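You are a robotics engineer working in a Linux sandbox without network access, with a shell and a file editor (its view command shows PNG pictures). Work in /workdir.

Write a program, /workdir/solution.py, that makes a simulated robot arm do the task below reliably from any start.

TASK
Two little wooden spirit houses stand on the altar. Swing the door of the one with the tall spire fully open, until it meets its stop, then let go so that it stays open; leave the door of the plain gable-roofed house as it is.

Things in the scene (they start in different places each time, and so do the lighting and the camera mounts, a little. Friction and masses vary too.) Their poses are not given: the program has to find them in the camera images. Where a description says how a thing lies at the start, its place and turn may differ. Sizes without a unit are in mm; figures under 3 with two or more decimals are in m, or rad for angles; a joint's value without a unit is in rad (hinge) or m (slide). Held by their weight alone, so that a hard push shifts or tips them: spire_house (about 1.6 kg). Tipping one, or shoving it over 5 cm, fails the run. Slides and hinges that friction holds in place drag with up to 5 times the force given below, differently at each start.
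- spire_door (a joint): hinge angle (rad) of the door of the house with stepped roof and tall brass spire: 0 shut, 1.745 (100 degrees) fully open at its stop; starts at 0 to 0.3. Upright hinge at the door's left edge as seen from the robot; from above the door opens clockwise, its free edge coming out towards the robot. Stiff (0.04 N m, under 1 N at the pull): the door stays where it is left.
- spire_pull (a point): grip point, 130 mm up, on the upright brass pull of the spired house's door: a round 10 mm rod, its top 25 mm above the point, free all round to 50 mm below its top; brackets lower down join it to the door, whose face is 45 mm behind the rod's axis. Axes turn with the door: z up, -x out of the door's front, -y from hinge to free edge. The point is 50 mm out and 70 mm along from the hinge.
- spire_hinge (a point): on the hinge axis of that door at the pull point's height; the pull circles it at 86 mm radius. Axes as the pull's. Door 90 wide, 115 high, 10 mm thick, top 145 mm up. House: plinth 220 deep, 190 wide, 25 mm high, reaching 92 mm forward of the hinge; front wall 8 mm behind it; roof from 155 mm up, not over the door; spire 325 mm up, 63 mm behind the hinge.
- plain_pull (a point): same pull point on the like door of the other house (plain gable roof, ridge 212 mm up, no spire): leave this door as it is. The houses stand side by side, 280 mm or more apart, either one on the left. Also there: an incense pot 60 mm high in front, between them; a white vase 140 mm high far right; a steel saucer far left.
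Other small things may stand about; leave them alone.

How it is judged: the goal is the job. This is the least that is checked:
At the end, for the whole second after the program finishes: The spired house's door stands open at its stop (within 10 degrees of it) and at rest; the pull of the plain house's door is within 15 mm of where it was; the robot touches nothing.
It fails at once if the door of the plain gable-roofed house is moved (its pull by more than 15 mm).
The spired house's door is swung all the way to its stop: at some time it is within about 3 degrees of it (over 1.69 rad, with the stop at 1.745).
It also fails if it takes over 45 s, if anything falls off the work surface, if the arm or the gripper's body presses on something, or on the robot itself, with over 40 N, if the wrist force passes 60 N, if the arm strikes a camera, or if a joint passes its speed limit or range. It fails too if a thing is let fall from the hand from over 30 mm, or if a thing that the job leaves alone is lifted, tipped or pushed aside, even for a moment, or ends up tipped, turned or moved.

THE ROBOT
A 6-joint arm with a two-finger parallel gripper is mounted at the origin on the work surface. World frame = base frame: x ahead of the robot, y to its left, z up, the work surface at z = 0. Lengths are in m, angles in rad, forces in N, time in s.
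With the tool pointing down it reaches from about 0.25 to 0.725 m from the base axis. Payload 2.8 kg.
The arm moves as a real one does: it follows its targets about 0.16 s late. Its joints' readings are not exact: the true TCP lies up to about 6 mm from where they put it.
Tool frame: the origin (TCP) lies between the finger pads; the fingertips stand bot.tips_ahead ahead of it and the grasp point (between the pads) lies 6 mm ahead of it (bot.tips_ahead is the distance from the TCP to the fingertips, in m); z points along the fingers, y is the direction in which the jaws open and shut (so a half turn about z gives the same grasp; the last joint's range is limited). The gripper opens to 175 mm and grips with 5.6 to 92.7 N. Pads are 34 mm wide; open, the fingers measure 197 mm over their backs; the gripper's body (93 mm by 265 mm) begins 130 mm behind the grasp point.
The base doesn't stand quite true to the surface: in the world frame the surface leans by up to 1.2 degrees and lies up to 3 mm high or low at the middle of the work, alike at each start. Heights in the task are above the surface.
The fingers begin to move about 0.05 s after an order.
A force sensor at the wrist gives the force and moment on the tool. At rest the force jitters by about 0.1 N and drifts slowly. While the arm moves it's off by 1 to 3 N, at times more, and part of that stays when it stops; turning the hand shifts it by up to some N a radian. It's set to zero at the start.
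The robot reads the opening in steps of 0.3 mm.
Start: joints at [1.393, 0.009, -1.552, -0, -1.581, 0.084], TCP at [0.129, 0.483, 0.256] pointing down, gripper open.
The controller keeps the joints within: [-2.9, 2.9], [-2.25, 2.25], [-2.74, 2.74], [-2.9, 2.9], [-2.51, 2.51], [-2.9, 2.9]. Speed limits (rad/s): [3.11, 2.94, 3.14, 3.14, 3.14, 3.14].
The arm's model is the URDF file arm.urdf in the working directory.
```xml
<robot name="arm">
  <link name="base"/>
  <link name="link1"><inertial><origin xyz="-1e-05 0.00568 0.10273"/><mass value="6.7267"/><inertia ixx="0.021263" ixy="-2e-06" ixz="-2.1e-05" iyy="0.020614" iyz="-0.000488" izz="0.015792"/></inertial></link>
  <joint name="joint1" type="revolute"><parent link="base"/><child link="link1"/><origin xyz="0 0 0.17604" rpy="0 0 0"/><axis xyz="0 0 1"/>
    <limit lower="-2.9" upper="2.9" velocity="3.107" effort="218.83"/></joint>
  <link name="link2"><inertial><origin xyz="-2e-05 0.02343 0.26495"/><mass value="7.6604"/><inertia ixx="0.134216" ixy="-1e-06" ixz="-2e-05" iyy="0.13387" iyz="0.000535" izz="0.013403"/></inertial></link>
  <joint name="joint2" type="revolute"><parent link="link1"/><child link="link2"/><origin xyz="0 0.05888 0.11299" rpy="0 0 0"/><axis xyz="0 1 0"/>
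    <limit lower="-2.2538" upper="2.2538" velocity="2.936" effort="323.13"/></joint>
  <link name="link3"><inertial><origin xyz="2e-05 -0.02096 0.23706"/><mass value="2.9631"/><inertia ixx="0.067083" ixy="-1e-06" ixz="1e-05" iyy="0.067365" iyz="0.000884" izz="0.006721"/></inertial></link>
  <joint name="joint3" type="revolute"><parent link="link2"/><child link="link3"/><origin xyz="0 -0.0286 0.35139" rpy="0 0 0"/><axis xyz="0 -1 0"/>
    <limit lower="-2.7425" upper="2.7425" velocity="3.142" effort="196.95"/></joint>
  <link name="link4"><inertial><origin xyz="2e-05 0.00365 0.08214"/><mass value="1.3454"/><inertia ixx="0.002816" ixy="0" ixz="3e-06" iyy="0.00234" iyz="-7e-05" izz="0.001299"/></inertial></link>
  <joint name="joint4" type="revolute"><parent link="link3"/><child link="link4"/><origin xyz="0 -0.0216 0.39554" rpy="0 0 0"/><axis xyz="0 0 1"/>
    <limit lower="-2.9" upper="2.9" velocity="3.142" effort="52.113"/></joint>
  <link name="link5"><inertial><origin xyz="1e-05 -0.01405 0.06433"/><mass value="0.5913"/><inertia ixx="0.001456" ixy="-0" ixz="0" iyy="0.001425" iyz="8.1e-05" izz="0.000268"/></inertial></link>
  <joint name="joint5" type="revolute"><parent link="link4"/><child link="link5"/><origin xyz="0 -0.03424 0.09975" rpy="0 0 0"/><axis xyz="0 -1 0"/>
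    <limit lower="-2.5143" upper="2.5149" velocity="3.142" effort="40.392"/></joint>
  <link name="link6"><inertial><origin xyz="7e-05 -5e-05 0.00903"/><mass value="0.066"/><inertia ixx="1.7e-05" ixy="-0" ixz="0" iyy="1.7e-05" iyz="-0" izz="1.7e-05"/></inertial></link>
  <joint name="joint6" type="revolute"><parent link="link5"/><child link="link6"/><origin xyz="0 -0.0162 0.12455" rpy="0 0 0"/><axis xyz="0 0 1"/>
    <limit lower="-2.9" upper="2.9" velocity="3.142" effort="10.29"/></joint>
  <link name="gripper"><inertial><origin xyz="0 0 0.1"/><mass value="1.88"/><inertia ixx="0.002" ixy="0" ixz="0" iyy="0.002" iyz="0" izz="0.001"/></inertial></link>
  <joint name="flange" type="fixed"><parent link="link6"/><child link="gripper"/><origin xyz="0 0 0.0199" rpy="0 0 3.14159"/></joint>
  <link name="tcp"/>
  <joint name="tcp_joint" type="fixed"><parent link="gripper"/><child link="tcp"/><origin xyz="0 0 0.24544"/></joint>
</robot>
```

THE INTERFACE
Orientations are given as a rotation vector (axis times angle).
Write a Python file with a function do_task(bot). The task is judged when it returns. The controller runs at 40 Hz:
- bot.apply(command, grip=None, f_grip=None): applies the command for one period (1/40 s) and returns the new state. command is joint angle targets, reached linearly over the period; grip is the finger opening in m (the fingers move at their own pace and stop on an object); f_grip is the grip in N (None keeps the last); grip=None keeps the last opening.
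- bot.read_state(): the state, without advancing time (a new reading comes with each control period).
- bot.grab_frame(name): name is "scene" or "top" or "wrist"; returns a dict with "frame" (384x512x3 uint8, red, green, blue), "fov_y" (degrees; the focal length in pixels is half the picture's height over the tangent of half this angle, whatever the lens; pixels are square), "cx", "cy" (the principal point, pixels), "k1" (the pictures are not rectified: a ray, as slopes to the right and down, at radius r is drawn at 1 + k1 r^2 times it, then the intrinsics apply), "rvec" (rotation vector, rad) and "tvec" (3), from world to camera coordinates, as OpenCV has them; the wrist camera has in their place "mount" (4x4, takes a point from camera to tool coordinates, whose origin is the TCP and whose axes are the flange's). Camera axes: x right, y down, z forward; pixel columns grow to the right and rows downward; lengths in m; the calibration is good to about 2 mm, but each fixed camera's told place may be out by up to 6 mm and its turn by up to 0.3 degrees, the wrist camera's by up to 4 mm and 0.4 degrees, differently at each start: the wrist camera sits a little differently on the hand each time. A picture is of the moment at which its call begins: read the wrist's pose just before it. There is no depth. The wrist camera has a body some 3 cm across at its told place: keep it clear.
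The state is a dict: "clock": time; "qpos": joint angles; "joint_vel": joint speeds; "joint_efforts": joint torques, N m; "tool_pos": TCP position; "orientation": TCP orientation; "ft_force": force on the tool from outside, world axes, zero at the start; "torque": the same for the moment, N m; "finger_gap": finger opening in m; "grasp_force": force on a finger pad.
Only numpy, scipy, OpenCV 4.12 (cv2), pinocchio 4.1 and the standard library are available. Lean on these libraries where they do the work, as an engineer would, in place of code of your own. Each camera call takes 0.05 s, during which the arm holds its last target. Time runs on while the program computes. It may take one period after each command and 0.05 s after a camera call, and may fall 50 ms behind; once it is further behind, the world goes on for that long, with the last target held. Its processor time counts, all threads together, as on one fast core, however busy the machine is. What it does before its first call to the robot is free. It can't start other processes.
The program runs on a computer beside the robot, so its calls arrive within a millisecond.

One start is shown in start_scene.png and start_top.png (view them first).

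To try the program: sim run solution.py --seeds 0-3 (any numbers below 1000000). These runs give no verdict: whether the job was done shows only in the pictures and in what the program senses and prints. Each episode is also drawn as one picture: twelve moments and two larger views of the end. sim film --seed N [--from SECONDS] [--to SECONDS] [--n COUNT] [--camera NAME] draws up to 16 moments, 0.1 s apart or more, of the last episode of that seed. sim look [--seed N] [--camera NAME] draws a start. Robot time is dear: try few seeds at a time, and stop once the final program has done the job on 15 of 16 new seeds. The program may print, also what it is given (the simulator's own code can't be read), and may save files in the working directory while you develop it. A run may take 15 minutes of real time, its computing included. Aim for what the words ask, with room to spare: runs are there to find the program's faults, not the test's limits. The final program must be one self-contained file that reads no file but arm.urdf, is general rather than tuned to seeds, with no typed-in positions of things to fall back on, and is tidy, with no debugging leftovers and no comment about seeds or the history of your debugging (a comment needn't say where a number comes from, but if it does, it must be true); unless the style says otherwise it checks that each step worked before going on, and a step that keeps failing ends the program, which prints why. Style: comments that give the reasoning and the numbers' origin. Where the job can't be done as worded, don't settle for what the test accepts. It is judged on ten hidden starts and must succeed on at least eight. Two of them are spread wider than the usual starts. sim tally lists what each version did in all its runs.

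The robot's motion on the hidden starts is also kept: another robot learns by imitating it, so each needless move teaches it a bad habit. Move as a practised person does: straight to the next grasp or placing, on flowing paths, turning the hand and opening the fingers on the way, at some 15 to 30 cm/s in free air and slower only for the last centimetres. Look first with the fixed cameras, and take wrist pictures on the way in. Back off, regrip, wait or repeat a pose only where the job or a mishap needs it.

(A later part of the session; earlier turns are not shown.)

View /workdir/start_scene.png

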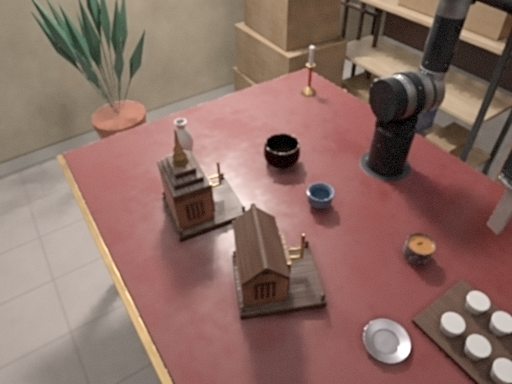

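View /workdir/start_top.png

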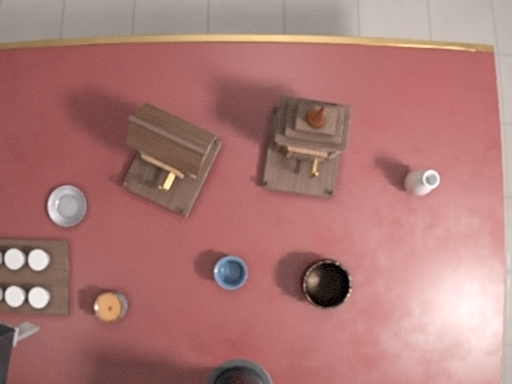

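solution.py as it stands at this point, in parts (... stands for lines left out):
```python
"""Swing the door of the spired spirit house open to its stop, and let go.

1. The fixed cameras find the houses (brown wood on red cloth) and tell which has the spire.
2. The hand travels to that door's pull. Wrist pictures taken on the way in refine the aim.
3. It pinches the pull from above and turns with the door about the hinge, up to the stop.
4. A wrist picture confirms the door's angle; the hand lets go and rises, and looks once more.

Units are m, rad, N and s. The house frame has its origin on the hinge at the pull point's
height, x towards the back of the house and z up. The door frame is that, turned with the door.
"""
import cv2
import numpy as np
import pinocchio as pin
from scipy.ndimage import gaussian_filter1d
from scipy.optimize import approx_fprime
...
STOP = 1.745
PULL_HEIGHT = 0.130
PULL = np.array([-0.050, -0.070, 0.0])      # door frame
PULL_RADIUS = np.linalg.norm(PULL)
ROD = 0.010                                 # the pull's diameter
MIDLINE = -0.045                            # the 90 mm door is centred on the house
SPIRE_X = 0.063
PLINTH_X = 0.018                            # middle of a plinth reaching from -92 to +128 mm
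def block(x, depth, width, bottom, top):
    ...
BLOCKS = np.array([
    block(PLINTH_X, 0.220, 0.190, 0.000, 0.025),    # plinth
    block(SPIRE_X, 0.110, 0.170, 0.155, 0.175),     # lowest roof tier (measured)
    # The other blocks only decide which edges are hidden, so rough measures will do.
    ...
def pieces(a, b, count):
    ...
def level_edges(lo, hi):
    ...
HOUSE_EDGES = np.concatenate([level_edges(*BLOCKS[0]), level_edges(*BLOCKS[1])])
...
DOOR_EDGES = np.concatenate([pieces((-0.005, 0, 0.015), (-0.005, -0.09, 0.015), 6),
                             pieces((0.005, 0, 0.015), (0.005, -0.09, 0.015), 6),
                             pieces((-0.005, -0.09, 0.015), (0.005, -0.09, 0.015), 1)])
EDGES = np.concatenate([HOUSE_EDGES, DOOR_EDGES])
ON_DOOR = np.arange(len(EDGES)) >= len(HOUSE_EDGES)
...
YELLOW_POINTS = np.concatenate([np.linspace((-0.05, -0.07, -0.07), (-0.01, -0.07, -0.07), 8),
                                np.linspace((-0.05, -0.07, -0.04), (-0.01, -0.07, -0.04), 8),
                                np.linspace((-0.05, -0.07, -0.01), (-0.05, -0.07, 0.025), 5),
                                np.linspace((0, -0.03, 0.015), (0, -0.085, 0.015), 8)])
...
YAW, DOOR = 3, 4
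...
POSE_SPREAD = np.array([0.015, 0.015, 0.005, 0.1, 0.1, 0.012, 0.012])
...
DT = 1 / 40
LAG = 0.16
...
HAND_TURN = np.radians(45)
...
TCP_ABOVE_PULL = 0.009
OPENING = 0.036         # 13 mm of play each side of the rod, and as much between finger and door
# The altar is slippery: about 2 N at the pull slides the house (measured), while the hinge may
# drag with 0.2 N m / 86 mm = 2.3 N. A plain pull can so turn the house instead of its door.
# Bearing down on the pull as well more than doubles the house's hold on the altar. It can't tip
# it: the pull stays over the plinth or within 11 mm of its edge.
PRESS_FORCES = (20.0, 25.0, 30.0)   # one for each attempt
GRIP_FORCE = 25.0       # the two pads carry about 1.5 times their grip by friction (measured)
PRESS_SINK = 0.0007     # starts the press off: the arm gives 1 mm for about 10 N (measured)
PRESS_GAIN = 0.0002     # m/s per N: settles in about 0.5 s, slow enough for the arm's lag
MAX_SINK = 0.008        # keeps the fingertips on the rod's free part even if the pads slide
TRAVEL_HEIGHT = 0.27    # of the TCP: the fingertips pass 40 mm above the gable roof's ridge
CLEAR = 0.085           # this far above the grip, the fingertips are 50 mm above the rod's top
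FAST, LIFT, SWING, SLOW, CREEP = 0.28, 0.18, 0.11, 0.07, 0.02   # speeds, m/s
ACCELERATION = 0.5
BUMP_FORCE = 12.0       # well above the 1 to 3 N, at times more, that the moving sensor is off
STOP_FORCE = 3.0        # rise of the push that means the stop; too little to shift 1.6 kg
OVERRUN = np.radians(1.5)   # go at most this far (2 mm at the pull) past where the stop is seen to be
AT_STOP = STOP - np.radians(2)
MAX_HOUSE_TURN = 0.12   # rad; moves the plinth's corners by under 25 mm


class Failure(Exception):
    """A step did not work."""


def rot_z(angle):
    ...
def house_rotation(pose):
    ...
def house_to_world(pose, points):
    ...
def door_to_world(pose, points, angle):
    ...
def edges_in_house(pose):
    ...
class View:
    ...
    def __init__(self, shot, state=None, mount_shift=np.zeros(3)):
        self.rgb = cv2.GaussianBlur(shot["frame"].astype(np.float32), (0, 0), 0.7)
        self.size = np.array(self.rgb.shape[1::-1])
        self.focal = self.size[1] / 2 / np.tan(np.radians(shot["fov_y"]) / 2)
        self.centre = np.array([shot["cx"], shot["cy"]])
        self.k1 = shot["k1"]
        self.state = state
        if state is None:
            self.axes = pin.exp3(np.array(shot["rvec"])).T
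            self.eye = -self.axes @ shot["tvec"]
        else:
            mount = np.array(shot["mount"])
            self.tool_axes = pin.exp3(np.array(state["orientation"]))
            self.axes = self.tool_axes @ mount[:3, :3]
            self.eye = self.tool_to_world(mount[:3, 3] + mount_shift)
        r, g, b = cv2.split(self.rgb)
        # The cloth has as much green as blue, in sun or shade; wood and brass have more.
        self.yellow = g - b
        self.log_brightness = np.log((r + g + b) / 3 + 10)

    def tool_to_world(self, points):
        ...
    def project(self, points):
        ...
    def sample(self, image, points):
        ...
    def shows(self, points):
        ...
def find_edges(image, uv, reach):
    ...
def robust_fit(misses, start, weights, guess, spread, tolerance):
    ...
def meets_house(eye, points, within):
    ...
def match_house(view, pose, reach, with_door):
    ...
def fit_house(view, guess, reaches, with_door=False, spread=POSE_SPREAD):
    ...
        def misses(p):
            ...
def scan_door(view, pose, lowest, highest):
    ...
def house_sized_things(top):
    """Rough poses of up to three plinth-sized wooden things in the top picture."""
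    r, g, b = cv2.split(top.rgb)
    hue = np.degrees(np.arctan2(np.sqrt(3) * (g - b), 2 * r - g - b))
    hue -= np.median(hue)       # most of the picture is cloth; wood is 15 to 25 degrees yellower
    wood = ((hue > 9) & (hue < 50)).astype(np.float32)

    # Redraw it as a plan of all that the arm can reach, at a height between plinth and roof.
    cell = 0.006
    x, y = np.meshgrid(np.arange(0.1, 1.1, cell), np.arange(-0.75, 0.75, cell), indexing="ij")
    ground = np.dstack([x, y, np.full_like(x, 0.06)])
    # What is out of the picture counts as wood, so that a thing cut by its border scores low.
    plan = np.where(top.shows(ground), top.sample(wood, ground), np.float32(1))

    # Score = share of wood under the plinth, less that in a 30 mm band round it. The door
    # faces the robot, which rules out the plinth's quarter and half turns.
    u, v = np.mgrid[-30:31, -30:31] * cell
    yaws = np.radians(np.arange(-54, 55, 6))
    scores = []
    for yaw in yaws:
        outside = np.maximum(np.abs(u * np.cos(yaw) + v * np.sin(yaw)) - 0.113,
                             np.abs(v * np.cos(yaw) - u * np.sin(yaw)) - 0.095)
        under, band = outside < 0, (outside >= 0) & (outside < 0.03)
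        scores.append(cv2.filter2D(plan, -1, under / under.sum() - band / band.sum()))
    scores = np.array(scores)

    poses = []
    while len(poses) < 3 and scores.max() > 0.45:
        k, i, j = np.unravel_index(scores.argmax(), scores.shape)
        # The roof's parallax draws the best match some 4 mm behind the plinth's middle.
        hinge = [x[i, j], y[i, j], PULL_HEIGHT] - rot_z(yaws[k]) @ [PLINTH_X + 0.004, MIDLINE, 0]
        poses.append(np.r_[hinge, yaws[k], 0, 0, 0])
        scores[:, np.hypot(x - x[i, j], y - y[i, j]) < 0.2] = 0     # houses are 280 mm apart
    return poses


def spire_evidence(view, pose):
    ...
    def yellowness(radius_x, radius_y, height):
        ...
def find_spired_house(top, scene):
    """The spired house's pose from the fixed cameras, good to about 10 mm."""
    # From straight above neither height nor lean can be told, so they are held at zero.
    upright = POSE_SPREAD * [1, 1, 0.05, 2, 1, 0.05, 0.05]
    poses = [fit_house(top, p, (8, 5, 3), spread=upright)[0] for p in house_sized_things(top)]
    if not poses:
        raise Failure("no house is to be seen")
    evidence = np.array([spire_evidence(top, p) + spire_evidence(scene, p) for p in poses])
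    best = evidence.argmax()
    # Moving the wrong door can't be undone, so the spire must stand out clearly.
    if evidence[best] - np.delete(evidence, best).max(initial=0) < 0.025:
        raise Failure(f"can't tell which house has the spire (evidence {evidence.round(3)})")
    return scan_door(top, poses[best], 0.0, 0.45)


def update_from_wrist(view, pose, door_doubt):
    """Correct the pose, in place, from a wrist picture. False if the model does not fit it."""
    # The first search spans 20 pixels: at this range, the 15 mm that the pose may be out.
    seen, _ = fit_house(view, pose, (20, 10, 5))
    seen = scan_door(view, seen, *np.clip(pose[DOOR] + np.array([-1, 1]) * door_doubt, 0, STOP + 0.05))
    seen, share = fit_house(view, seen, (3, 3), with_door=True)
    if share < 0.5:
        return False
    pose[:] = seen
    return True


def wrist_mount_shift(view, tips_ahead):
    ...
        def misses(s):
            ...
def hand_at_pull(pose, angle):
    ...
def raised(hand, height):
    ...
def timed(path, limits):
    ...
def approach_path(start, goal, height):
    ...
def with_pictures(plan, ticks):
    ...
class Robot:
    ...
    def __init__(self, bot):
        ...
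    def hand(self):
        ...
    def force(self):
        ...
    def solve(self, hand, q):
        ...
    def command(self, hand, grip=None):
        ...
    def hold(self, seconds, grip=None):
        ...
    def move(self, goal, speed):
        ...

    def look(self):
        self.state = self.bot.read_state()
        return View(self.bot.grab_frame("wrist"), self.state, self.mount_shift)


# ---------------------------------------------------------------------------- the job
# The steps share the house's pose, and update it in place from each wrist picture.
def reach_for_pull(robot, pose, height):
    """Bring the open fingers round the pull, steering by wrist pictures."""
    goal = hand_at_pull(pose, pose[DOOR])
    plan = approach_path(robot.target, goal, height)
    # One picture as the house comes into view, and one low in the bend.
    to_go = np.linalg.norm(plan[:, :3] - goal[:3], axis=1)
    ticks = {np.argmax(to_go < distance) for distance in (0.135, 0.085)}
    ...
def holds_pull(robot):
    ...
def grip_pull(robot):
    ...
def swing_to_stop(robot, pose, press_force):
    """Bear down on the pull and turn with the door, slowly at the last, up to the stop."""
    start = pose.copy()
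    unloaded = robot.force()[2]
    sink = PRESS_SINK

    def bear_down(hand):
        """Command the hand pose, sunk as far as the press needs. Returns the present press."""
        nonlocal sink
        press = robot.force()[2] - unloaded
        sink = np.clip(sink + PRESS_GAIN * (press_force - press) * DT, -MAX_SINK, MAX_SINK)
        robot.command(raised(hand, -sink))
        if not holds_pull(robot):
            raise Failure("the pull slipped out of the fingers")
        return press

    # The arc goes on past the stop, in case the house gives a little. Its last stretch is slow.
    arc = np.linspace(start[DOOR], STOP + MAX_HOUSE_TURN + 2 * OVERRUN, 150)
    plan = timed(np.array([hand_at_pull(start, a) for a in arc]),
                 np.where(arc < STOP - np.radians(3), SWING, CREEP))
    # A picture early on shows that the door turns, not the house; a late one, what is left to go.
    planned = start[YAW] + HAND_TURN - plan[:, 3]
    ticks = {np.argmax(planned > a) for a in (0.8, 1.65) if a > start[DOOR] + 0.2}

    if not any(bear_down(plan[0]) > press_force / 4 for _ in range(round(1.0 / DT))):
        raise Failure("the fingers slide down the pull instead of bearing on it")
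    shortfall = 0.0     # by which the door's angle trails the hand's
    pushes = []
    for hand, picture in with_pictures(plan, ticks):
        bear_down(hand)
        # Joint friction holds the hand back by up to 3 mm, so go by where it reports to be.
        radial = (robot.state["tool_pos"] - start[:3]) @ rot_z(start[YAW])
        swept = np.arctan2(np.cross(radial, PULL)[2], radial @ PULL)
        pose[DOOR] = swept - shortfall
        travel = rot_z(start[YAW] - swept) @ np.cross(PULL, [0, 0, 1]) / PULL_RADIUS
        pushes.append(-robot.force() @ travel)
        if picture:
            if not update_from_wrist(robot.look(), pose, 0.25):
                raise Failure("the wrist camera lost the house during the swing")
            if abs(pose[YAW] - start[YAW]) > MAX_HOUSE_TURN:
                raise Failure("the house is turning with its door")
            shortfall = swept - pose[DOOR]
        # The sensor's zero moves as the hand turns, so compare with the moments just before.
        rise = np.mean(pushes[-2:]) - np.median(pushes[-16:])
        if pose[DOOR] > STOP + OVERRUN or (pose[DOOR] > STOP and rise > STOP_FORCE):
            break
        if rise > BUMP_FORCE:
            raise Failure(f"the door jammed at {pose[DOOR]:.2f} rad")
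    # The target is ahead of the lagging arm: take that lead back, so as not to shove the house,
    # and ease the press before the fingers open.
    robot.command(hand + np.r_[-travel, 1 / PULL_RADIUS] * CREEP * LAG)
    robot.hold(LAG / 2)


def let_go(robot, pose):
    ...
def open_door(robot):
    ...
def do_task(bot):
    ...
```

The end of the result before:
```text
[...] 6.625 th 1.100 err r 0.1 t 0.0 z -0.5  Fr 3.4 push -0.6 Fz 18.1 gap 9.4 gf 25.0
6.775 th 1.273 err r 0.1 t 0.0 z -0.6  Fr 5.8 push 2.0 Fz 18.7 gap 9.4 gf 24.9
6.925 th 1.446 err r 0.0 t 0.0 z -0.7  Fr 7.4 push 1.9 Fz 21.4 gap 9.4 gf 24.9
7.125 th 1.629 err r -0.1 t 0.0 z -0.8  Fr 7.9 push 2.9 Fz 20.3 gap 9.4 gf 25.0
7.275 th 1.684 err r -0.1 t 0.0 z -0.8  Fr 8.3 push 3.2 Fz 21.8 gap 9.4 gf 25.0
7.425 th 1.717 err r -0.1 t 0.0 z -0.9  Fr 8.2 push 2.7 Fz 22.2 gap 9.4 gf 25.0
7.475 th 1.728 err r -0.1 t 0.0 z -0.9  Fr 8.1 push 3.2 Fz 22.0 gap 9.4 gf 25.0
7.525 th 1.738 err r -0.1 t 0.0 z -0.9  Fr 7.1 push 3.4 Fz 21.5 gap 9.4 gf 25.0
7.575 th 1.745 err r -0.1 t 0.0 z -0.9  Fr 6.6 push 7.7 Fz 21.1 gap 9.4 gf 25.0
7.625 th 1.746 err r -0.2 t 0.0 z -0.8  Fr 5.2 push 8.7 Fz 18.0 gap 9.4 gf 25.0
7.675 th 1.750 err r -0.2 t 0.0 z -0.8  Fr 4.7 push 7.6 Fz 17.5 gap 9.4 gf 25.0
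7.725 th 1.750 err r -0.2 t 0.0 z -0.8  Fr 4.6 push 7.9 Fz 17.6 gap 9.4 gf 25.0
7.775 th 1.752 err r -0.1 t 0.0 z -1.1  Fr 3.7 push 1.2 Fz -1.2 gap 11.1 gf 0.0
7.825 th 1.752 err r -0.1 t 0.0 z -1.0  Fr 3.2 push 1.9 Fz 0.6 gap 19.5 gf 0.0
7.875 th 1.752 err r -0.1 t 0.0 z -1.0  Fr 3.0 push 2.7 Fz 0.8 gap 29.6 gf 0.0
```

```bash
cd /workdir; python3 - <<'E'
s=open("solution.py").read()
s=s.replace('''    pushes = []
    for hand, picture in with_pictures(plan, ticks):
        bear_down(hand)
        # Joint friction holds the hand back by up to 3 mm, so go by where it reports to be.
        radial = (robot.state["tool_pos"] - start[:3]) @ rot_z(start[YAW])
        swept = np.arctan2(np.cross(radial, PULL)[2], radial @ PULL)
''','''    widen = 0.0         # by which the commanded arc is wider than the pull's
    pushes = []
    for hand, picture in with_pictures(plan, ticks):
        hand = hand + np.r_[(hand[:2] - start[:2]) * widen / PULL_RADIUS, 0, 0]
        bear_down(hand)
        # The arm strays from its target by up to 3 mm (measured), so go by where it reports to
        # be, and steer it back to the pull's radius before it drags the house along.
        radial = (robot.state["tool_pos"] - start[:3]) @ rot_z(start[YAW])
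        swept = np.arctan2(np.cross(radial, PULL)[2], radial @ PULL)
        widen += RADIUS_GAIN * (PULL_RADIUS - np.linalg.norm(radial[:2])) * DT
        widen = np.clip(widen, -0.004, 0.004)
''').replace("TRAVEL_HEIGHT =","RADIUS_GAIN = 3.0       # 1/s; about half of 1 / LAG, so it settles with little overshoot\nTRAVEL_HEIGHT =",1)
open("solution.py","w").write(s)
E
cat solution.py tail.py > dev.py; sim run dev.py --seeds 5,6 | tee out
cat solution.py tail.py > mishap.py; cat >> mishap.py <<'E'
_sw=swing_to_stop; _gp=grip_pull; _n=[0,0]
def swing_to_stop(robot,pose,f):
    global GRIP_FORCE,PRESS_SINK
    _n[0]+=1
    if _n[0]==1:
        GRIP_FORCE=5.6; PRESS_SINK=0; f=-1e-3
    try: _sw(robot,pose,f)
    finally: GRIP_FORCE=25.; PRESS_SINK=.0007
E
sim run mishap.py --seeds 3 | tee -a out;python3 an.py v $(grep -oP 'log \K\d+' out) | grep -v "^[0-9].*gf 0.0"
```

```text
seed 5: ran (9.85 s)
  peaks (forces smoothed over 0.04 s; joint_speed as a share of its limit): {'wrist_N': 26.99, 'joint_speed': 0.46}
  printed:
    Done: the door is seen at 1.744 rad; its stop is at 1.745 rad.
    log 25973
seed 6: ran (9.3 s)
  peaks (forces smoothed over 0.04 s; joint_speed as a share of its limit): {'wrist_N': 29.85, 'joint_speed': 0.46}
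  printed:
    Done: the door is seen at 1.747 rad; its stop is at 1.745 rad.
    log 45838
seed 5 drawn, picture: /workdir/pics/film_37_5.png
seed 6 drawn, picture: /workdir/pics/film_37_6.png
2 run
seed 3: ran (13.47 s)
  peaks (forces smoothed over 0.04 s; joint_speed as a share of its limit): {'wrist_N': 30.12, 'joint_speed': 0.47}
  printed:
    Letting go to look again: the house is turning with its door.
    The door stands at only 1.265 rad.
    Done: the door is seen at 1.742 rad; its stop is at 1.745 rad.
    log 21458
seed 3 drawn, picture: /workdir/pics/film_38_3.png
1 run
== 25973 shift [-3.4088 -0.3298 -0.4711]
   3.1 [ 0.6776 -0.0816  0.1234 -0.3754  0.2649  0.0019  0.0081] share 0.87 guess door 0.270
   3.52 [ 0.6788 -0.0817  0.1224 -0.369   0.2943  0.0084  0.0171] share 1.00 guess door 0.265
   5.62 [ 0.6795 -0.0821  0.1237 -0.3757  0.5589  0.0074  0.0219] share 0.83 guess door 0.562
   6.38 [ 0.6795 -0.0822  0.1228 -0.376   1.4432  0.0099  0.0191] share 1.00 guess door 1.453
   8.4 [ 0.68   -0.0819  0.1243 -0.3878  1.7442  0.0052  0.0172] share 1.00 guess door 1.763
   top [ 0.6797 -0.0759  0.13   -0.3738  0.27  ] house moved (top cam) mm/mrad [  1.8   0.3 -21.9]
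   gaps [(3.1, 0.075), (3.52, 0.075), (5.62, 0.075), (6.38, 0.075)] t0 0.175 end 8.4
5.075 th 0.293 err r -0.2 t 0.0 z 0.2  Fr -0.9 push 0.4 Fz 10.0 gap 9.4 gf 25.0
5.225 th 0.293 err r -0.1 t 0.0 z 0.0  Fr 0.1 push 0.6 Fz 19.5 gap 9.4 gf 25.0
5.375 th 0.314 err r -0.1 t 0.0 z -0.1  Fr 0.0 push 1.8 Fz 26.1 gap 9.4 gf 25.0
5.525 th 0.447 err r -0.3 t 0.0 z -0.1  Fr -0.3 push 2.8 Fz 23.9 gap 9.4 gf 25.0
5.725 th 0.681 err r -0.6 t 0.0 z -0.1  Fr 4.1 push 0.2 Fz 26.9 gap 9.4 gf 25.0
6.525 th 1.617 err r -0.9 t -0.0 z -0.0  Fr -2.8 push 0.2 Fz 19.9 gap 9.4 gf 25.3
6.675 th 1.699 err r -0.8 t -0.0 z 0.0  Fr -4.5 push -0.2 Fz 20.6 gap 9.4 gf 25.3
6.775 th 1.726 err r -0.7 t -0.0 z 0.0  Fr -5.4 push 1.4 Fz 18.0 gap 9.4 gf 25.3
6.825 th 1.738 err r -0.7 t -0.0 z 0.0  Fr -6.1 push 0.7 Fz 17.4 gap 9.4 gf 25.3
6.875 th 1.749 err r -0.7 t -0.0 z 0.0  Fr -5.8 push -0.3 Fz 17.2 gap 9.4 gf 25.3
6.925 th 1.761 err r -0.7 t -0.0 z 0.0  Fr -6.8 push 0.4 Fz 17.1 gap 9.4 gf 25.3
6.975 th 1.772 err r -0.6 t -0.0 z 0.0  Fr -7.2 push 0.0 Fz 17.1 gap 9.4 gf 25.3
7.025 th 1.775 err r -0.6 t -0.0 z 0.0  Fr -7.4 push 3.5 Fz 19.5 gap 9.4 gf 25.3
7.075 th 1.782 err r -0.5 t -0.0 z 0.0  Fr -6.6 push 3.2 Fz 20.1 gap 9.4 gf 25.3
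7.125 th 1.786 err r -0.5 t -0.0 z 0.0  Fr -7.5 push 3.1 Fz 18.6 gap 9.4 gf 25.3
7.175 th 1.786 err r -0.5 t -0.0 z 0.0  Fr -7.2 push 3.1 Fz 18.9 gap 9.4 gf 25.3
== 45838 shift [-0.7002 -0.1414  3.8391]
   2.25 [ 0.6205  0.243   0.127  -0.2014  0.0124  0.0009  0.0161] share 0.94 guess door 0.010
   2.7 [ 0.6205  0.2425  0.1267 -0.1942  0.0295  0.0062  0.021 ] share 0.88 guess door 0.012
   5.03 [ 0.6216  0.2425  0.1276 -0.2017  0.544   0.0086  0.0205] share 1.00 guess door 0.560
   5.8 [ 0.622   0.2436  0.126  -0.1957  1.457   0.0092  0.0221] share 1.00 guess door 1.480
   7.85 [ 0.6238  0.2435  0.1286 -0.2119  1.7475  0.0067  0.0196] share 0.97 guess door 1.764
   top [ 0.6193  0.2476  0.13   -0.1949  0.01  ] house moved (top cam) mm/mrad [  1.7   0.8 -17.5]
   gaps [(2.25, 0.075), (2.7, 0.075), (5.03, 0.075), (5.8, 0.075)] t0 0.175 end 7.85
4.175 th 0.029 err r -0.2 t 0.0 z 0.2  Fr 0.5 push 0.7 Fz 6.7 gap 9.4 gf 25.0
4.325 th 0.029 err r -0.2 t 0.0 z 0.1  Fr 2.1 push 0.7 Fz 12.8 gap 9.4 gf 25.0
4.475 th 0.030 err r -0.1 t 0.0 z -0.1  Fr 2.9 push 3.5 Fz 26.3 gap 9.4 gf 25.0
4.625 th 0.104 err r -0.3 t 0.0 z -0.1  Fr 3.1 push 5.1 Fz 25.7 gap 9.4 gf 25.0
4.775 th 0.266 err r -0.5 t 0.0 z -0.1  Fr 6.9 push 6.0 Fz 27.4 gap 9.4 gf 25.0
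4.925 th 0.442 err r -0.7 t 0.0 z -0.1  Fr 3.6 push 6.1 Fz 28.4 gap 9.4 gf 24.9
== 21458 shift [-0.5982  0.4678  2.3627]
   3.08 [ 0.5737 -0.0975  0.128  -0.2204  0.0289  0.0021  0.0154] share 0.92 guess door 0.000
   3.5 [ 0.5738 -0.0984  0.1251 -0.2153  0.0363  0.0116  0.0205] share 0.91 guess door 0.029
   5.72 [ 0.5753 -0.0991  0.1263 -0.2232  0.5772  0.0149  0.0217] share 1.00 guess door 0.577
   6.47 [ 0.5819 -0.09    0.1256 -0.3427  1.1991  0.0143  0.0179] share 0.80 guess door 1.450
   7.78 [ 0.584  -0.0889  0.126  -0.364   1.2653  0.0124  0.0169] share 0.91 guess door 1.199
   7.85 [ 0.5838 -0.0887  0.1253 -0.3657  1.2619  0.0088  0.015 ] share 0.94 guess door 1.265
   10.1 [ 0.5848 -0.0896  0.1248 -0.3694  1.4693  0.0126  0.0173] share 0.97 guess door 1.472
   12.03 [ 0.5854 -0.0891  0.1255 -0.3798  1.7417  0.0089  0.0151] share 0.84 guess door 1.760
   top [ 0.578  -0.0983  0.13   -0.2141  0.    ] house moved (top cam) mm/mrad [  10.1    9.4 -153.6]
   gaps [(3.08, 0.075), (3.5, 0.075), (5.72, 0.075), (6.48, 0.075), (7.78, 0.075), (7.85, 0.075), (10.1, 0.075)] t0 0.175 end 12.025
4.925 th 0.034 err r -0.1 t 0.0 z 0.3  Fr 0.2 push 1.1 Fz -0.1 gap 9.7 gf 5.6
5.075 th 0.034 err r -0.1 t 0.0 z 0.2  Fr 0.0 push 2.7 Fz 5.8 gap 9.7 gf 5.6
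5.225 th 0.052 err r 0.3 t 0.0 z -0.6  Fr -2.6 push 6.0 Fz 8.7 gap 9.7 gf 5.6
5.375 th 0.175 err r 0.1 t 0.0 z -0.7  Fr -4.7 push 4.6 Fz 5.9 gap 9.7 gf 5.6
5.525 th 0.345 err r -0.1 t 0.0 z -0.7  Fr -2.4 push 3.5 Fz 2.3 gap 9.7 gf 5.6
5.675 th 0.519 err r -0.3 t 0.0 z -0.7  Fr -0.9 push 4.0 Fz 3.6 gap 9.7 gf 5.6
5.875 th 0.749 err r -0.6 t 0.0 z -0.8  Fr 3.7 push 2.6 Fz 3.9 gap 9.7 gf 5.6
6.025 th 0.924 err r -1.0 t 0.0 z -0.8  Fr 1.2 push 5.1 Fz 2.3 gap 9.7 gf 5.6
6.175 th 1.097 err r -0.0 t 0.0 z -0.8  Fr -1.3 push 6.0 Fz -0.7 gap 9.7 gf 5.6
6.325 th 1.272 err r -0.3 t -0.0 z -0.7  Fr 0.1 push 4.6 Fz 0.1 gap 9.7 gf 5.6
6.475 th 1.450 err r -0.9 t -0.0 z -0.7  Fr -1.5 push 4.7 Fz 1.5 gap 9.7 gf 5.6
10.175 th 1.869 err r 2.0 t -0.0 z -0.2  Fr 6.9 push 5.2 Fz 27.4 gap 9.4 gf 25.1
10.225 th 1.915 err r 2.7 t -0.0 z -0.2  Fr 4.1 push 4.3 Fz 29.2 gap 9.4 gf 25.1
10.275 th 1.951 err r 3.2 t -0.0 z -0.2  Fr 1.6 push 3.8 Fz 28.1 gap 9.4 gf 25.2
10.325 th 1.978 err r 3.6 t -0.0 z -0.2  Fr -0.4 push 5.0 Fz 26.9 gap 9.4 gf 25.2
10.375 th 1.998 err r 3.9 t -0.0 z -0.2  Fr -0.6 push 3.8 Fz 25.8 gap 9.4 gf 25.2
10.425 th 2.012 err r 4.1 t -0.0 z -0.2  Fr -3.5 push 4.8 Fz 24.2 gap 9.4 gf 25.2
10.475 th 2.024 err r 4.3 t -0.0 z -0.2  Fr -4.9 push 3.8 Fz 23.3 gap 9.4 gf 25.2
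10.525 th 2.035 err r 4.5 t -0.0 z -0.2  Fr -4.8 push 3.6 Fz 23.2 gap 9.4 gf 25.2
10.575 th 2.046 err r 4.6 t -0.0 z -0.2  Fr -5.5 push 3.3 Fz 22.5 gap 9.4 gf 25.2
10.625 th 2.056 err r 4.8 t -0.0 z -0.2  Fr -6.9 push 2.8 Fz 21.7 gap 9.4 gf 25.2
10.675 th 2.057 err r 4.8 t -0.0 z -0.2  Fr -7.4 push 7.5 Fz 24.7 gap 9.4 gf 25.2
10.725 th 2.063 err r 5.0 t -0.0 z -0.2  Fr -6.2 push 5.5 Fz 24.8 gap 9.4 gf 25.2
10.775 th 2.066 err r 5.2 t -0.0 z -0.1  Fr -7.5 push 5.0 Fz 20.5 gap 9.4 gf 25.2
10.825 th 2.066 err r 5.2 t -0.0 z -0.1  Fr -7.6 push 4.1 Fz 20.9 gap 9.4 gf 25.2
```

```bash
cd /workdir; python3 - <<'E'
s=open("solution.py").read()
s=s.replace('''3. It pinches the pull from above and turns with the door about the hinge, up to the stop.
4. A wrist picture confirms the door's angle; the hand lets go and rises, and looks once more.
''','''3. It grips the pull from above, bears down on it so that the house stays put, and turns with
   the door about the hinge up to the stop. Wrist pictures show how far the door has yet to go.
4. It lets go, rises, and checks the door's angle; it tries again only if that is short.
''')
s=s.replace('''    seen = scan_door(view, seen, *np.clip(pose[DOOR] + np.array([-1, 1]) * door_doubt, 0, STOP + 0.05))
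    seen, share = fit_house(view, seen, (3, 3), with_door=True)
    if share < 0.5:''','''    door_range = np.clip([pose[DOOR] - door_doubt, pose[DOOR] + door_doubt], 0, STOP + 0.05)
    seen, share = fit_house(view, scan_door(view, seen, *door_range), (3, 3), with_door=True)
    if share < 0.5:     # a good fit has over 0.8 (measured)''')
s=s.replace('''    """Correct the pose, in place, from a wrist picture. False if the model does not fit it."""''','''    """Correct the pose, in place, from a wrist picture. False if the model does not fit it.

    The door is sought within door_doubt of its present angle.
    """''')
s=s.replace("\n\n# The steps share","\n# The steps share").replace("the job\n\n#","the job\n#")
s=s.replace("        # The roof's parallax draws the best match some 4 mm behind the plinth's middle.\n","        # The roof's parallax draws the best match a little behind the plinth's middle.\n")
s=s.replace("# The cloth has as much green as blue, in sun or shade;","# The cloth has as much green as blue, lit or in shadow;")
s=s.replace("    # Moving the wrong door can't be undone, so the spire must stand out clearly.\n","    # Moving the wrong door can't be undone, so the spire must stand out clearly. It scores\n    # 0.07 or more, and other things under 0.02 (measured).\n")
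s=s.replace("STOP_FORCE = 3.0        # rise of the push that means the stop; too little to shift 1.6 kg","STOP_FORCE = 3.0        # the push rises by 3 to 5 N at the stop (measured); its noise is 1 N")
s=s.replace("AT_STOP = STOP - np.radians(2)\n","AT_STOP = STOP - np.radians(2)      # the wrist camera reads the door to about 0.5 degrees\n")
s=s.replace("MAX_HOUSE_TURN = 0.12   # rad; moves the plinth's corners by under 25 mm","MAX_HOUSE_TURN = 0.12   # rad; beyond this the house is being dragged, not just giving a little")
s=s.replace("GRIP_FORCE = 25.0       # the two pads carry about 1.5 times their grip by friction (measured)","GRIP_FORCE = 25.0       # the two pads carry over 1.5 times their grip by friction (measured)")
s=s.replace("PRESS_GAIN = 0.0002     # m/s per N: settles in about 0.5 s, slow enough for the arm's lag","PRESS_GAIN = 0.0002     # m/s per N: a time constant of 0.5 s, slow enough for the arm's lag")
open("solution.py","w").write(s)
E
awk 'length>100{print FILENAME": "FNR}' solution.py; sed -n '68,112p;385,620p' solution.py
```

View /workdir/pics/film_37_5.png

```text
solution.py: 110
EDGES = np.concatenate([HOUSE_EDGES, DOOR_EDGES])
ON_DOOR = np.arange(len(EDGES)) >= len(HOUSE_EDGES)
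# Points on what is yellower than the plinth: the two brass brackets (measured: some 60 and
# 90 mm up), the upper rod, and the door's pale top face.
YELLOW_POINTS = np.concatenate([np.linspace((-0.05, -0.07, -0.07), (-0.01, -0.07, -0.07), 8),
                                np.linspace((-0.05, -0.07, -0.04), (-0.01, -0.07, -0.04), 8),
                                np.linspace((-0.05, -0.07, -0.01), (-0.05, -0.07, 0.025), 5),
                                np.linspace((0, -0.03, 0.015), (0, -0.085, 0.015), 8)])

# A house's pose is a vector: the hinge point (3), the yaw, the door's angle, and the lean (2).
YAW, DOOR = 3, 4
# How far a fit may stray from its first guess. The fixed cameras and the joint readings are
# each out by up to 6 mm, the wrist camera by 4 mm; the surface leans by up to 0.02 rad.
POSE_SPREAD = np.array([0.015, 0.015, 0.005, 0.1, 0.1, 0.012, 0.012])

# ---------------------------------------------------------------------------- the motion
DT = 1 / 40
LAG = 0.16
# The hand points down. Turned 45 degrees from the door, its jaws lie within 10 degrees of the
# pull's direction of travel, so a pad does the pushing and friction is hardly needed. The
# gripper's 93 mm wide body then passes the spire's axis by 50 mm at the least.
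HAND_TURN = np.radians(45)
# The TCP is 6 mm above the grasp point. Another 3 mm keeps the fingertips (17 mm below the
# TCP) well above the lower end of the rod's free part, 25 mm below the pull point.
TCP_ABOVE_PULL = 0.009
OPENING = 0.036         # 13 mm of play each side of the rod, and as much between finger and door
# The altar is slippery: about 2 N at the pull slides the house (measured), while the hinge may
# drag with 0.2 N m / 86 mm = 2.3 N. A plain pull can so turn the house instead of its door.
# Bearing down on the pull as well more than doubles the house's hold on the altar. It can't tip
# it: the pull stays over the plinth or within 11 mm of its edge.
PRESS_FORCES = (20.0, 25.0, 30.0)   # one for each attempt
GRIP_FORCE = 25.0       # the two pads carry over 1.5 times their grip by friction (measured)
PRESS_SINK = 0.0007     # starts the press off: the arm gives 1 mm for about 10 N (measured)
PRESS_GAIN = 0.0002     # m/s per N: a time constant of 0.5 s, slow enough for the arm's lag
MAX_SINK = 0.008        # keeps the fingertips on the rod's free part even if the pads slide
RADIUS_GAIN = 3.0       # 1/s; about half of 1 / LAG, so it settles with little overshoot
TRAVEL_HEIGHT = 0.27    # of the TCP: the fingertips pass 40 mm above the gable roof's ridge
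CLEAR = 0.085           # this far above the grip, the fingertips are 50 mm above the rod's top
FAST, LIFT, SWING, SLOW, CREEP = 0.28, 0.18, 0.11, 0.07, 0.02   # speeds, m/s
ACCELERATION = 0.5
BUMP_FORCE = 12.0       # well above the 1 to 3 N, at times more, that the moving sensor is off
STOP_FORCE = 3.0        # the push rises by 3 to 5 N at the stop (measured); its noise is 1 N
OVERRUN = np.radians(1.5)   # go at most this far (2 mm at the pull) past where the stop is seen to be
AT_STOP = STOP - np.radians(2)      # the wrist camera reads the door to about 0.5 degrees
MAX_HOUSE_TURN = 0.12   # rad; beyond this the house is being dragged, not just giving a little
    # It is told to 4 mm and 0.4 degrees (2 mm at the fingers); much more is a false match.
    return shift if np.linalg.norm(shift) < 0.007 else np.zeros(3)


# ---------------------------------------------------------------------------- moving
# A hand pose is a vector: the TCP (3) and the heading of the tool's x axis; the hand points down.
def hand_at_pull(pose, angle):
    """The hand pose that holds the pull when the door stands at the given angle."""
    tcp = door_to_world(pose, PULL, angle) + [0, 0, TCP_ABOVE_PULL]
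    return np.r_[tcp, pose[YAW] - angle + HAND_TURN]


def raised(hand, height):
    return hand + [0, 0, height, 0]


def timed(path, limits):
    """Resample a dense path at the control rate, from rest to rest, within the speed limits."""
    steps = np.linalg.norm(np.diff(path, axis=0) * [1, 1, 1, 0.04], axis=1)     # 1 rad as 40 mm
    speed = np.array(np.broadcast_to(limits, len(path)), dtype=float)
    speed[[0, -1]] = 0
    for i, step in enumerate(steps):
        speed[i + 1] = min(speed[i + 1], np.sqrt(speed[i] ** 2 + 2 * ACCELERATION * step))
    for i, step in reversed(list(enumerate(steps))):
        speed[i] = min(speed[i], np.sqrt(speed[i + 1] ** 2 + 2 * ACCELERATION * step))
    times = np.r_[0, np.cumsum(2 * steps / (speed[1:] + speed[:-1] + 1e-9))]
    ticks = np.arange(-2 * DT, times[-1] + 3 * DT, DT)
    samples = np.column_stack([np.interp(ticks, times, column) for column in path.T])
    return gaussian_filter1d(samples, 1.5, axis=0, mode="nearest")     # rounds off the jerks


def approach_path(start, goal, height):
    """Across at the given height, then round a bend into a straight descent onto the pull."""
    corner = np.r_[goal[:2], height, goal[3]]
    bend_start = corner + (start - corner) * 0.09 / max(np.linalg.norm((start - corner)[:3]), 0.18)
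    bend_start[3] = goal[3]
    bend_end = raised(goal, 0.055)      # the fingertips are still 20 mm above the rod here
    u = np.linspace(0, 1, 80, endpoint=False)[:, None]
    across = start + u * (bend_start - start)
    across[:, 3:] = start[3] + (3 * u ** 2 - 2 * u ** 3) * (goal[3] - start[3])
    bend = (1 - u) ** 2 * bend_start + 2 * u * (1 - u) * corner + u ** 2 * bend_end
    path = np.concatenate([across, bend, np.linspace(bend_end, goal, 40)])
    return timed(path, np.r_[np.full(80, FAST), np.linspace(0.2, 0.1, 80),
                             np.linspace(0.1, SLOW, 40)])


def with_pictures(plan, ticks):
    """The plan as pairs (hand pose, take a picture?), with pictures at the given ticks.

    A camera call holds the target for two periods. Leaving out the samples on either side of
    it keeps the hand on schedule, so that it flows on instead of faltering.
    """
    return [(hand, i in ticks) for i, hand in enumerate(plan)
            if i in ticks or not ticks & {i - 1, i + 1}]


class Robot:
    """The arm, commanded in hand poses, and its wrist camera."""

    def __init__(self, bot):
        self.model = pin.buildModelFromUrdf("arm.urdf")
        self.data = self.model.createData()
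        self.tcp = self.model.getFrameId("tcp")
        self.bot = bot
        self.state = bot.read_state()
        self.q = np.array(self.state["qpos"])
        self.target = self.hand()
        self.mount_shift = np.zeros(3)

    def hand(self):
        """The hand pose that the joints report."""
        x_axis = pin.exp3(np.array(self.state["orientation"]))[:, 0]
        return np.r_[self.state["tool_pos"], np.arctan2(x_axis[1], x_axis[0])]

    def force(self):
        return np.array(self.state["ft_force"])

    def solve(self, hand, q):
        """Joint angles for a hand pose, by damped Newton steps from the nearby angles q."""
        axes = rot_z(hand[3]) @ np.diag([1.0, -1.0, -1.0])
        for _ in range(30):
            jacobian = pin.computeFrameJacobian(self.model, self.data, q, self.tcp,
                                                pin.LOCAL_WORLD_ALIGNED)
            now = pin.updateFramePlacement(self.model, self.data, self.tcp)
            error = np.r_[hand[:3] - now.translation, pin.log3(axes @ now.rotation.T)]
            if np.linalg.norm(error) < 1e-5:
                if (np.abs(q) < self.model.upperPositionLimit - 0.05).all():
                    return q
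                break
            q = q + np.linalg.solve(jacobian.T @ jacobian + 1e-5 * np.eye(6), jacobian.T @ error)
        raise Failure(f"the hand can't reach {hand.round(3)}")

    def command(self, hand, grip=None):
        """Aim at a hand pose for one control period."""
        self.q = self.solve(hand, self.q)
        self.target = hand
        self.state = self.bot.apply(self.q, grip, GRIP_FORCE)

    def hold(self, seconds, grip=None):
        for _ in range(round(seconds / DT)):
            self.command(self.target, grip)

    def move(self, goal, speed):
        for hand in timed(np.linspace(self.target, goal, 40), speed):
            self.command(hand)

    def look(self):
        self.state = self.bot.read_state()
        return View(self.bot.grab_frame("wrist"), self.state, self.mount_shift)


# ---------------------------------------------------------------------------- the job
# The steps share the house's pose, and update it in place from each wrist picture.
def reach_for_pull(robot, pose, height):
    """Bring the open fingers round the pull, steering by wrist pictures."""
    goal = hand_at_pull(pose, pose[DOOR])
    plan = approach_path(robot.target, goal, height)
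    # One picture as the house comes into view, and one low in the bend.
    to_go = np.linalg.norm(plan[:, :3] - goal[:3], axis=1)
    ticks = {np.argmax(to_go < distance) for distance in (0.135, 0.085)}
    pictures_left, confirmed = len(ticks), False
    steer = np.zeros((2, 4))
    usual_force = robot.force()

    for hand, picture in with_pictures(plan, ticks):
        # Two lags in series blend in each correction, without a jerk, within about 0.4 s.
        steer[0] += 0.3 * (hand_at_pull(pose, pose[DOOR]) - goal - steer[0])
        steer[1] += 0.3 * (steer[0] - steer[1])
        robot.command(hand + steer[1], OPENING)
        if picture:
            confirmed |= update_from_wrist(robot.look(), pose, 0.35)
            pictures_left -= 1
        if not (confirmed or pictures_left):
            raise Failure("the wrist pictures don't show the house where it was expected")
        if np.linalg.norm(robot.force() - usual_force) > BUMP_FORCE:
            raise Failure("the hand bumped into something on its way to the pull")
        usual_force += 0.05 * (robot.force() - usual_force)     # follows the sensor's drift


def holds_pull(robot):
    return (abs(robot.state["finger_gap"] - ROD) < 0.003
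            and robot.state["grasp_force"] > GRIP_FORCE / 3)


def grip_pull(robot):
    """Shut the fingers as the lagging arm arrives, and check that the rod is between them."""
    robot.hold(LAG / 2)
    for _ in range(round(1.0 / DT)):
        robot.hold(DT, grip=0.0)
        if holds_pull(robot):
            return
    raise Failure(f"the fingers missed the pull (gap {robot.state['finger_gap'] * 1000:.1f} mm)")


def swing_to_stop(robot, pose, press_force):
    """Bear down on the pull and turn with the door, slowly at the last, up to the stop."""
    start = pose.copy()
    unloaded = robot.force()[2]
    sink = PRESS_SINK

    def bear_down(hand):
        """Command the hand pose, sunk as far as the press needs. Returns the present press."""
        nonlocal sink
        press = robot.force()[2] - unloaded
        sink = np.clip(sink + PRESS_GAIN * (press_force - press) * DT, -MAX_SINK, MAX_SINK)
        robot.command(raised(hand, -sink))
        if not holds_pull(robot):
            raise Failure("the pull slipped out of the fingers")
        return press

    # The arc goes on past the stop, in case the house gives a little. Its last stretch is slow.
    arc = np.linspace(start[DOOR], STOP + MAX_HOUSE_TURN + 2 * OVERRUN, 150)
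    plan = timed(np.array([hand_at_pull(start, a) for a in arc]),
                 np.where(arc < STOP - np.radians(3), SWING, CREEP))
    # A picture early on shows that the door turns, not the house; a late one, what is left to go.
    planned = start[YAW] + HAND_TURN - plan[:, 3]
    ticks = {np.argmax(planned > a) for a in (0.8, 1.65) if a > start[DOOR] + 0.2}

    if not any(bear_down(plan[0]) > press_force / 4 for _ in range(round(1.0 / DT))):
        raise Failure("the fingers slide down the pull instead of bearing on it")
    shortfall = 0.0     # by which the door's angle trails the hand's
    widen = 0.0         # by which the commanded arc is wider than the pull's
    pushes = []
    for hand, picture in with_pictures(plan, ticks):
        hand = hand + np.r_[(hand[:2] - start[:2]) * widen / PULL_RADIUS, 0, 0]
        bear_down(hand)
        # The arm strays from its target by up to 3 mm (measured), so go by where it reports to
        # be, and steer it back to the pull's radius before it drags the house along.
        radial = (robot.state["tool_pos"] - start[:3]) @ rot_z(start[YAW])
        swept = np.arctan2(np.cross(radial, PULL)[2], radial @ PULL)
        widen += RADIUS_GAIN * (PULL_RADIUS - np.linalg.norm(radial[:2])) * DT
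        widen = np.clip(widen, -0.004, 0.004)
        pose[DOOR] = swept - shortfall
        travel = rot_z(start[YAW] - swept) @ np.cross(PULL, [0, 0, 1]) / PULL_RADIUS
        pushes.append(-robot.force() @ travel)
        if picture:
            if not update_from_wrist(robot.look(), pose, 0.25):
                raise Failure("the wrist camera lost the house during the swing")
            if abs(pose[YAW] - start[YAW]) > MAX_HOUSE_TURN:
                raise Failure("the house is turning with its door")
            shortfall = swept - pose[DOOR]
        # The sensor's zero moves as the hand turns, so compare with the moments just before.
        rise = np.mean(pushes[-2:]) - np.median(pushes[-16:])
        if pose[DOOR] > STOP + OVERRUN or (pose[DOOR] > STOP and rise > STOP_FORCE):
            break
        if rise > BUMP_FORCE:
            raise Failure(f"the door jammed at {pose[DOOR]:.2f} rad")
    # The target is ahead of the lagging arm: take that lead back, so as not to shove the house,
    # and ease the press before the fingers open.
    robot.command(hand + np.r_[-travel, 1 / PULL_RADIUS] * CREEP * LAG)
    robot.hold(LAG / 2)


def let_go(robot, pose):
    """Open the fingers and rise straight off the rod."""
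    for _ in range(round(1.0 / DT)):
        robot.hold(DT, OPENING)
        if robot.state["finger_gap"] > 2 * ROD:
            break
    else:
        raise Failure("the fingers did not open")
    above = robot.target.copy()
    above[2] = max(above[2], pose[2] + TCP_ABOVE_PULL + CLEAR)
    robot.move(above, LIFT)
    robot.hold(LAG)


def open_door(robot):
    bot = robot.bot
    top, scene, wrist = View(bot.grab_frame("top")), View(bot.grab_frame("scene")), robot.look()
    robot.mount_shift = wrist_mount_shift(wrist, bot.tips_ahead)
    pose = find_spired_house(top, scene)
    height = TRAVEL_HEIGHT
    for press_force in PRESS_FORCES:
        try:
            reach_for_pull(robot, pose, height)
```

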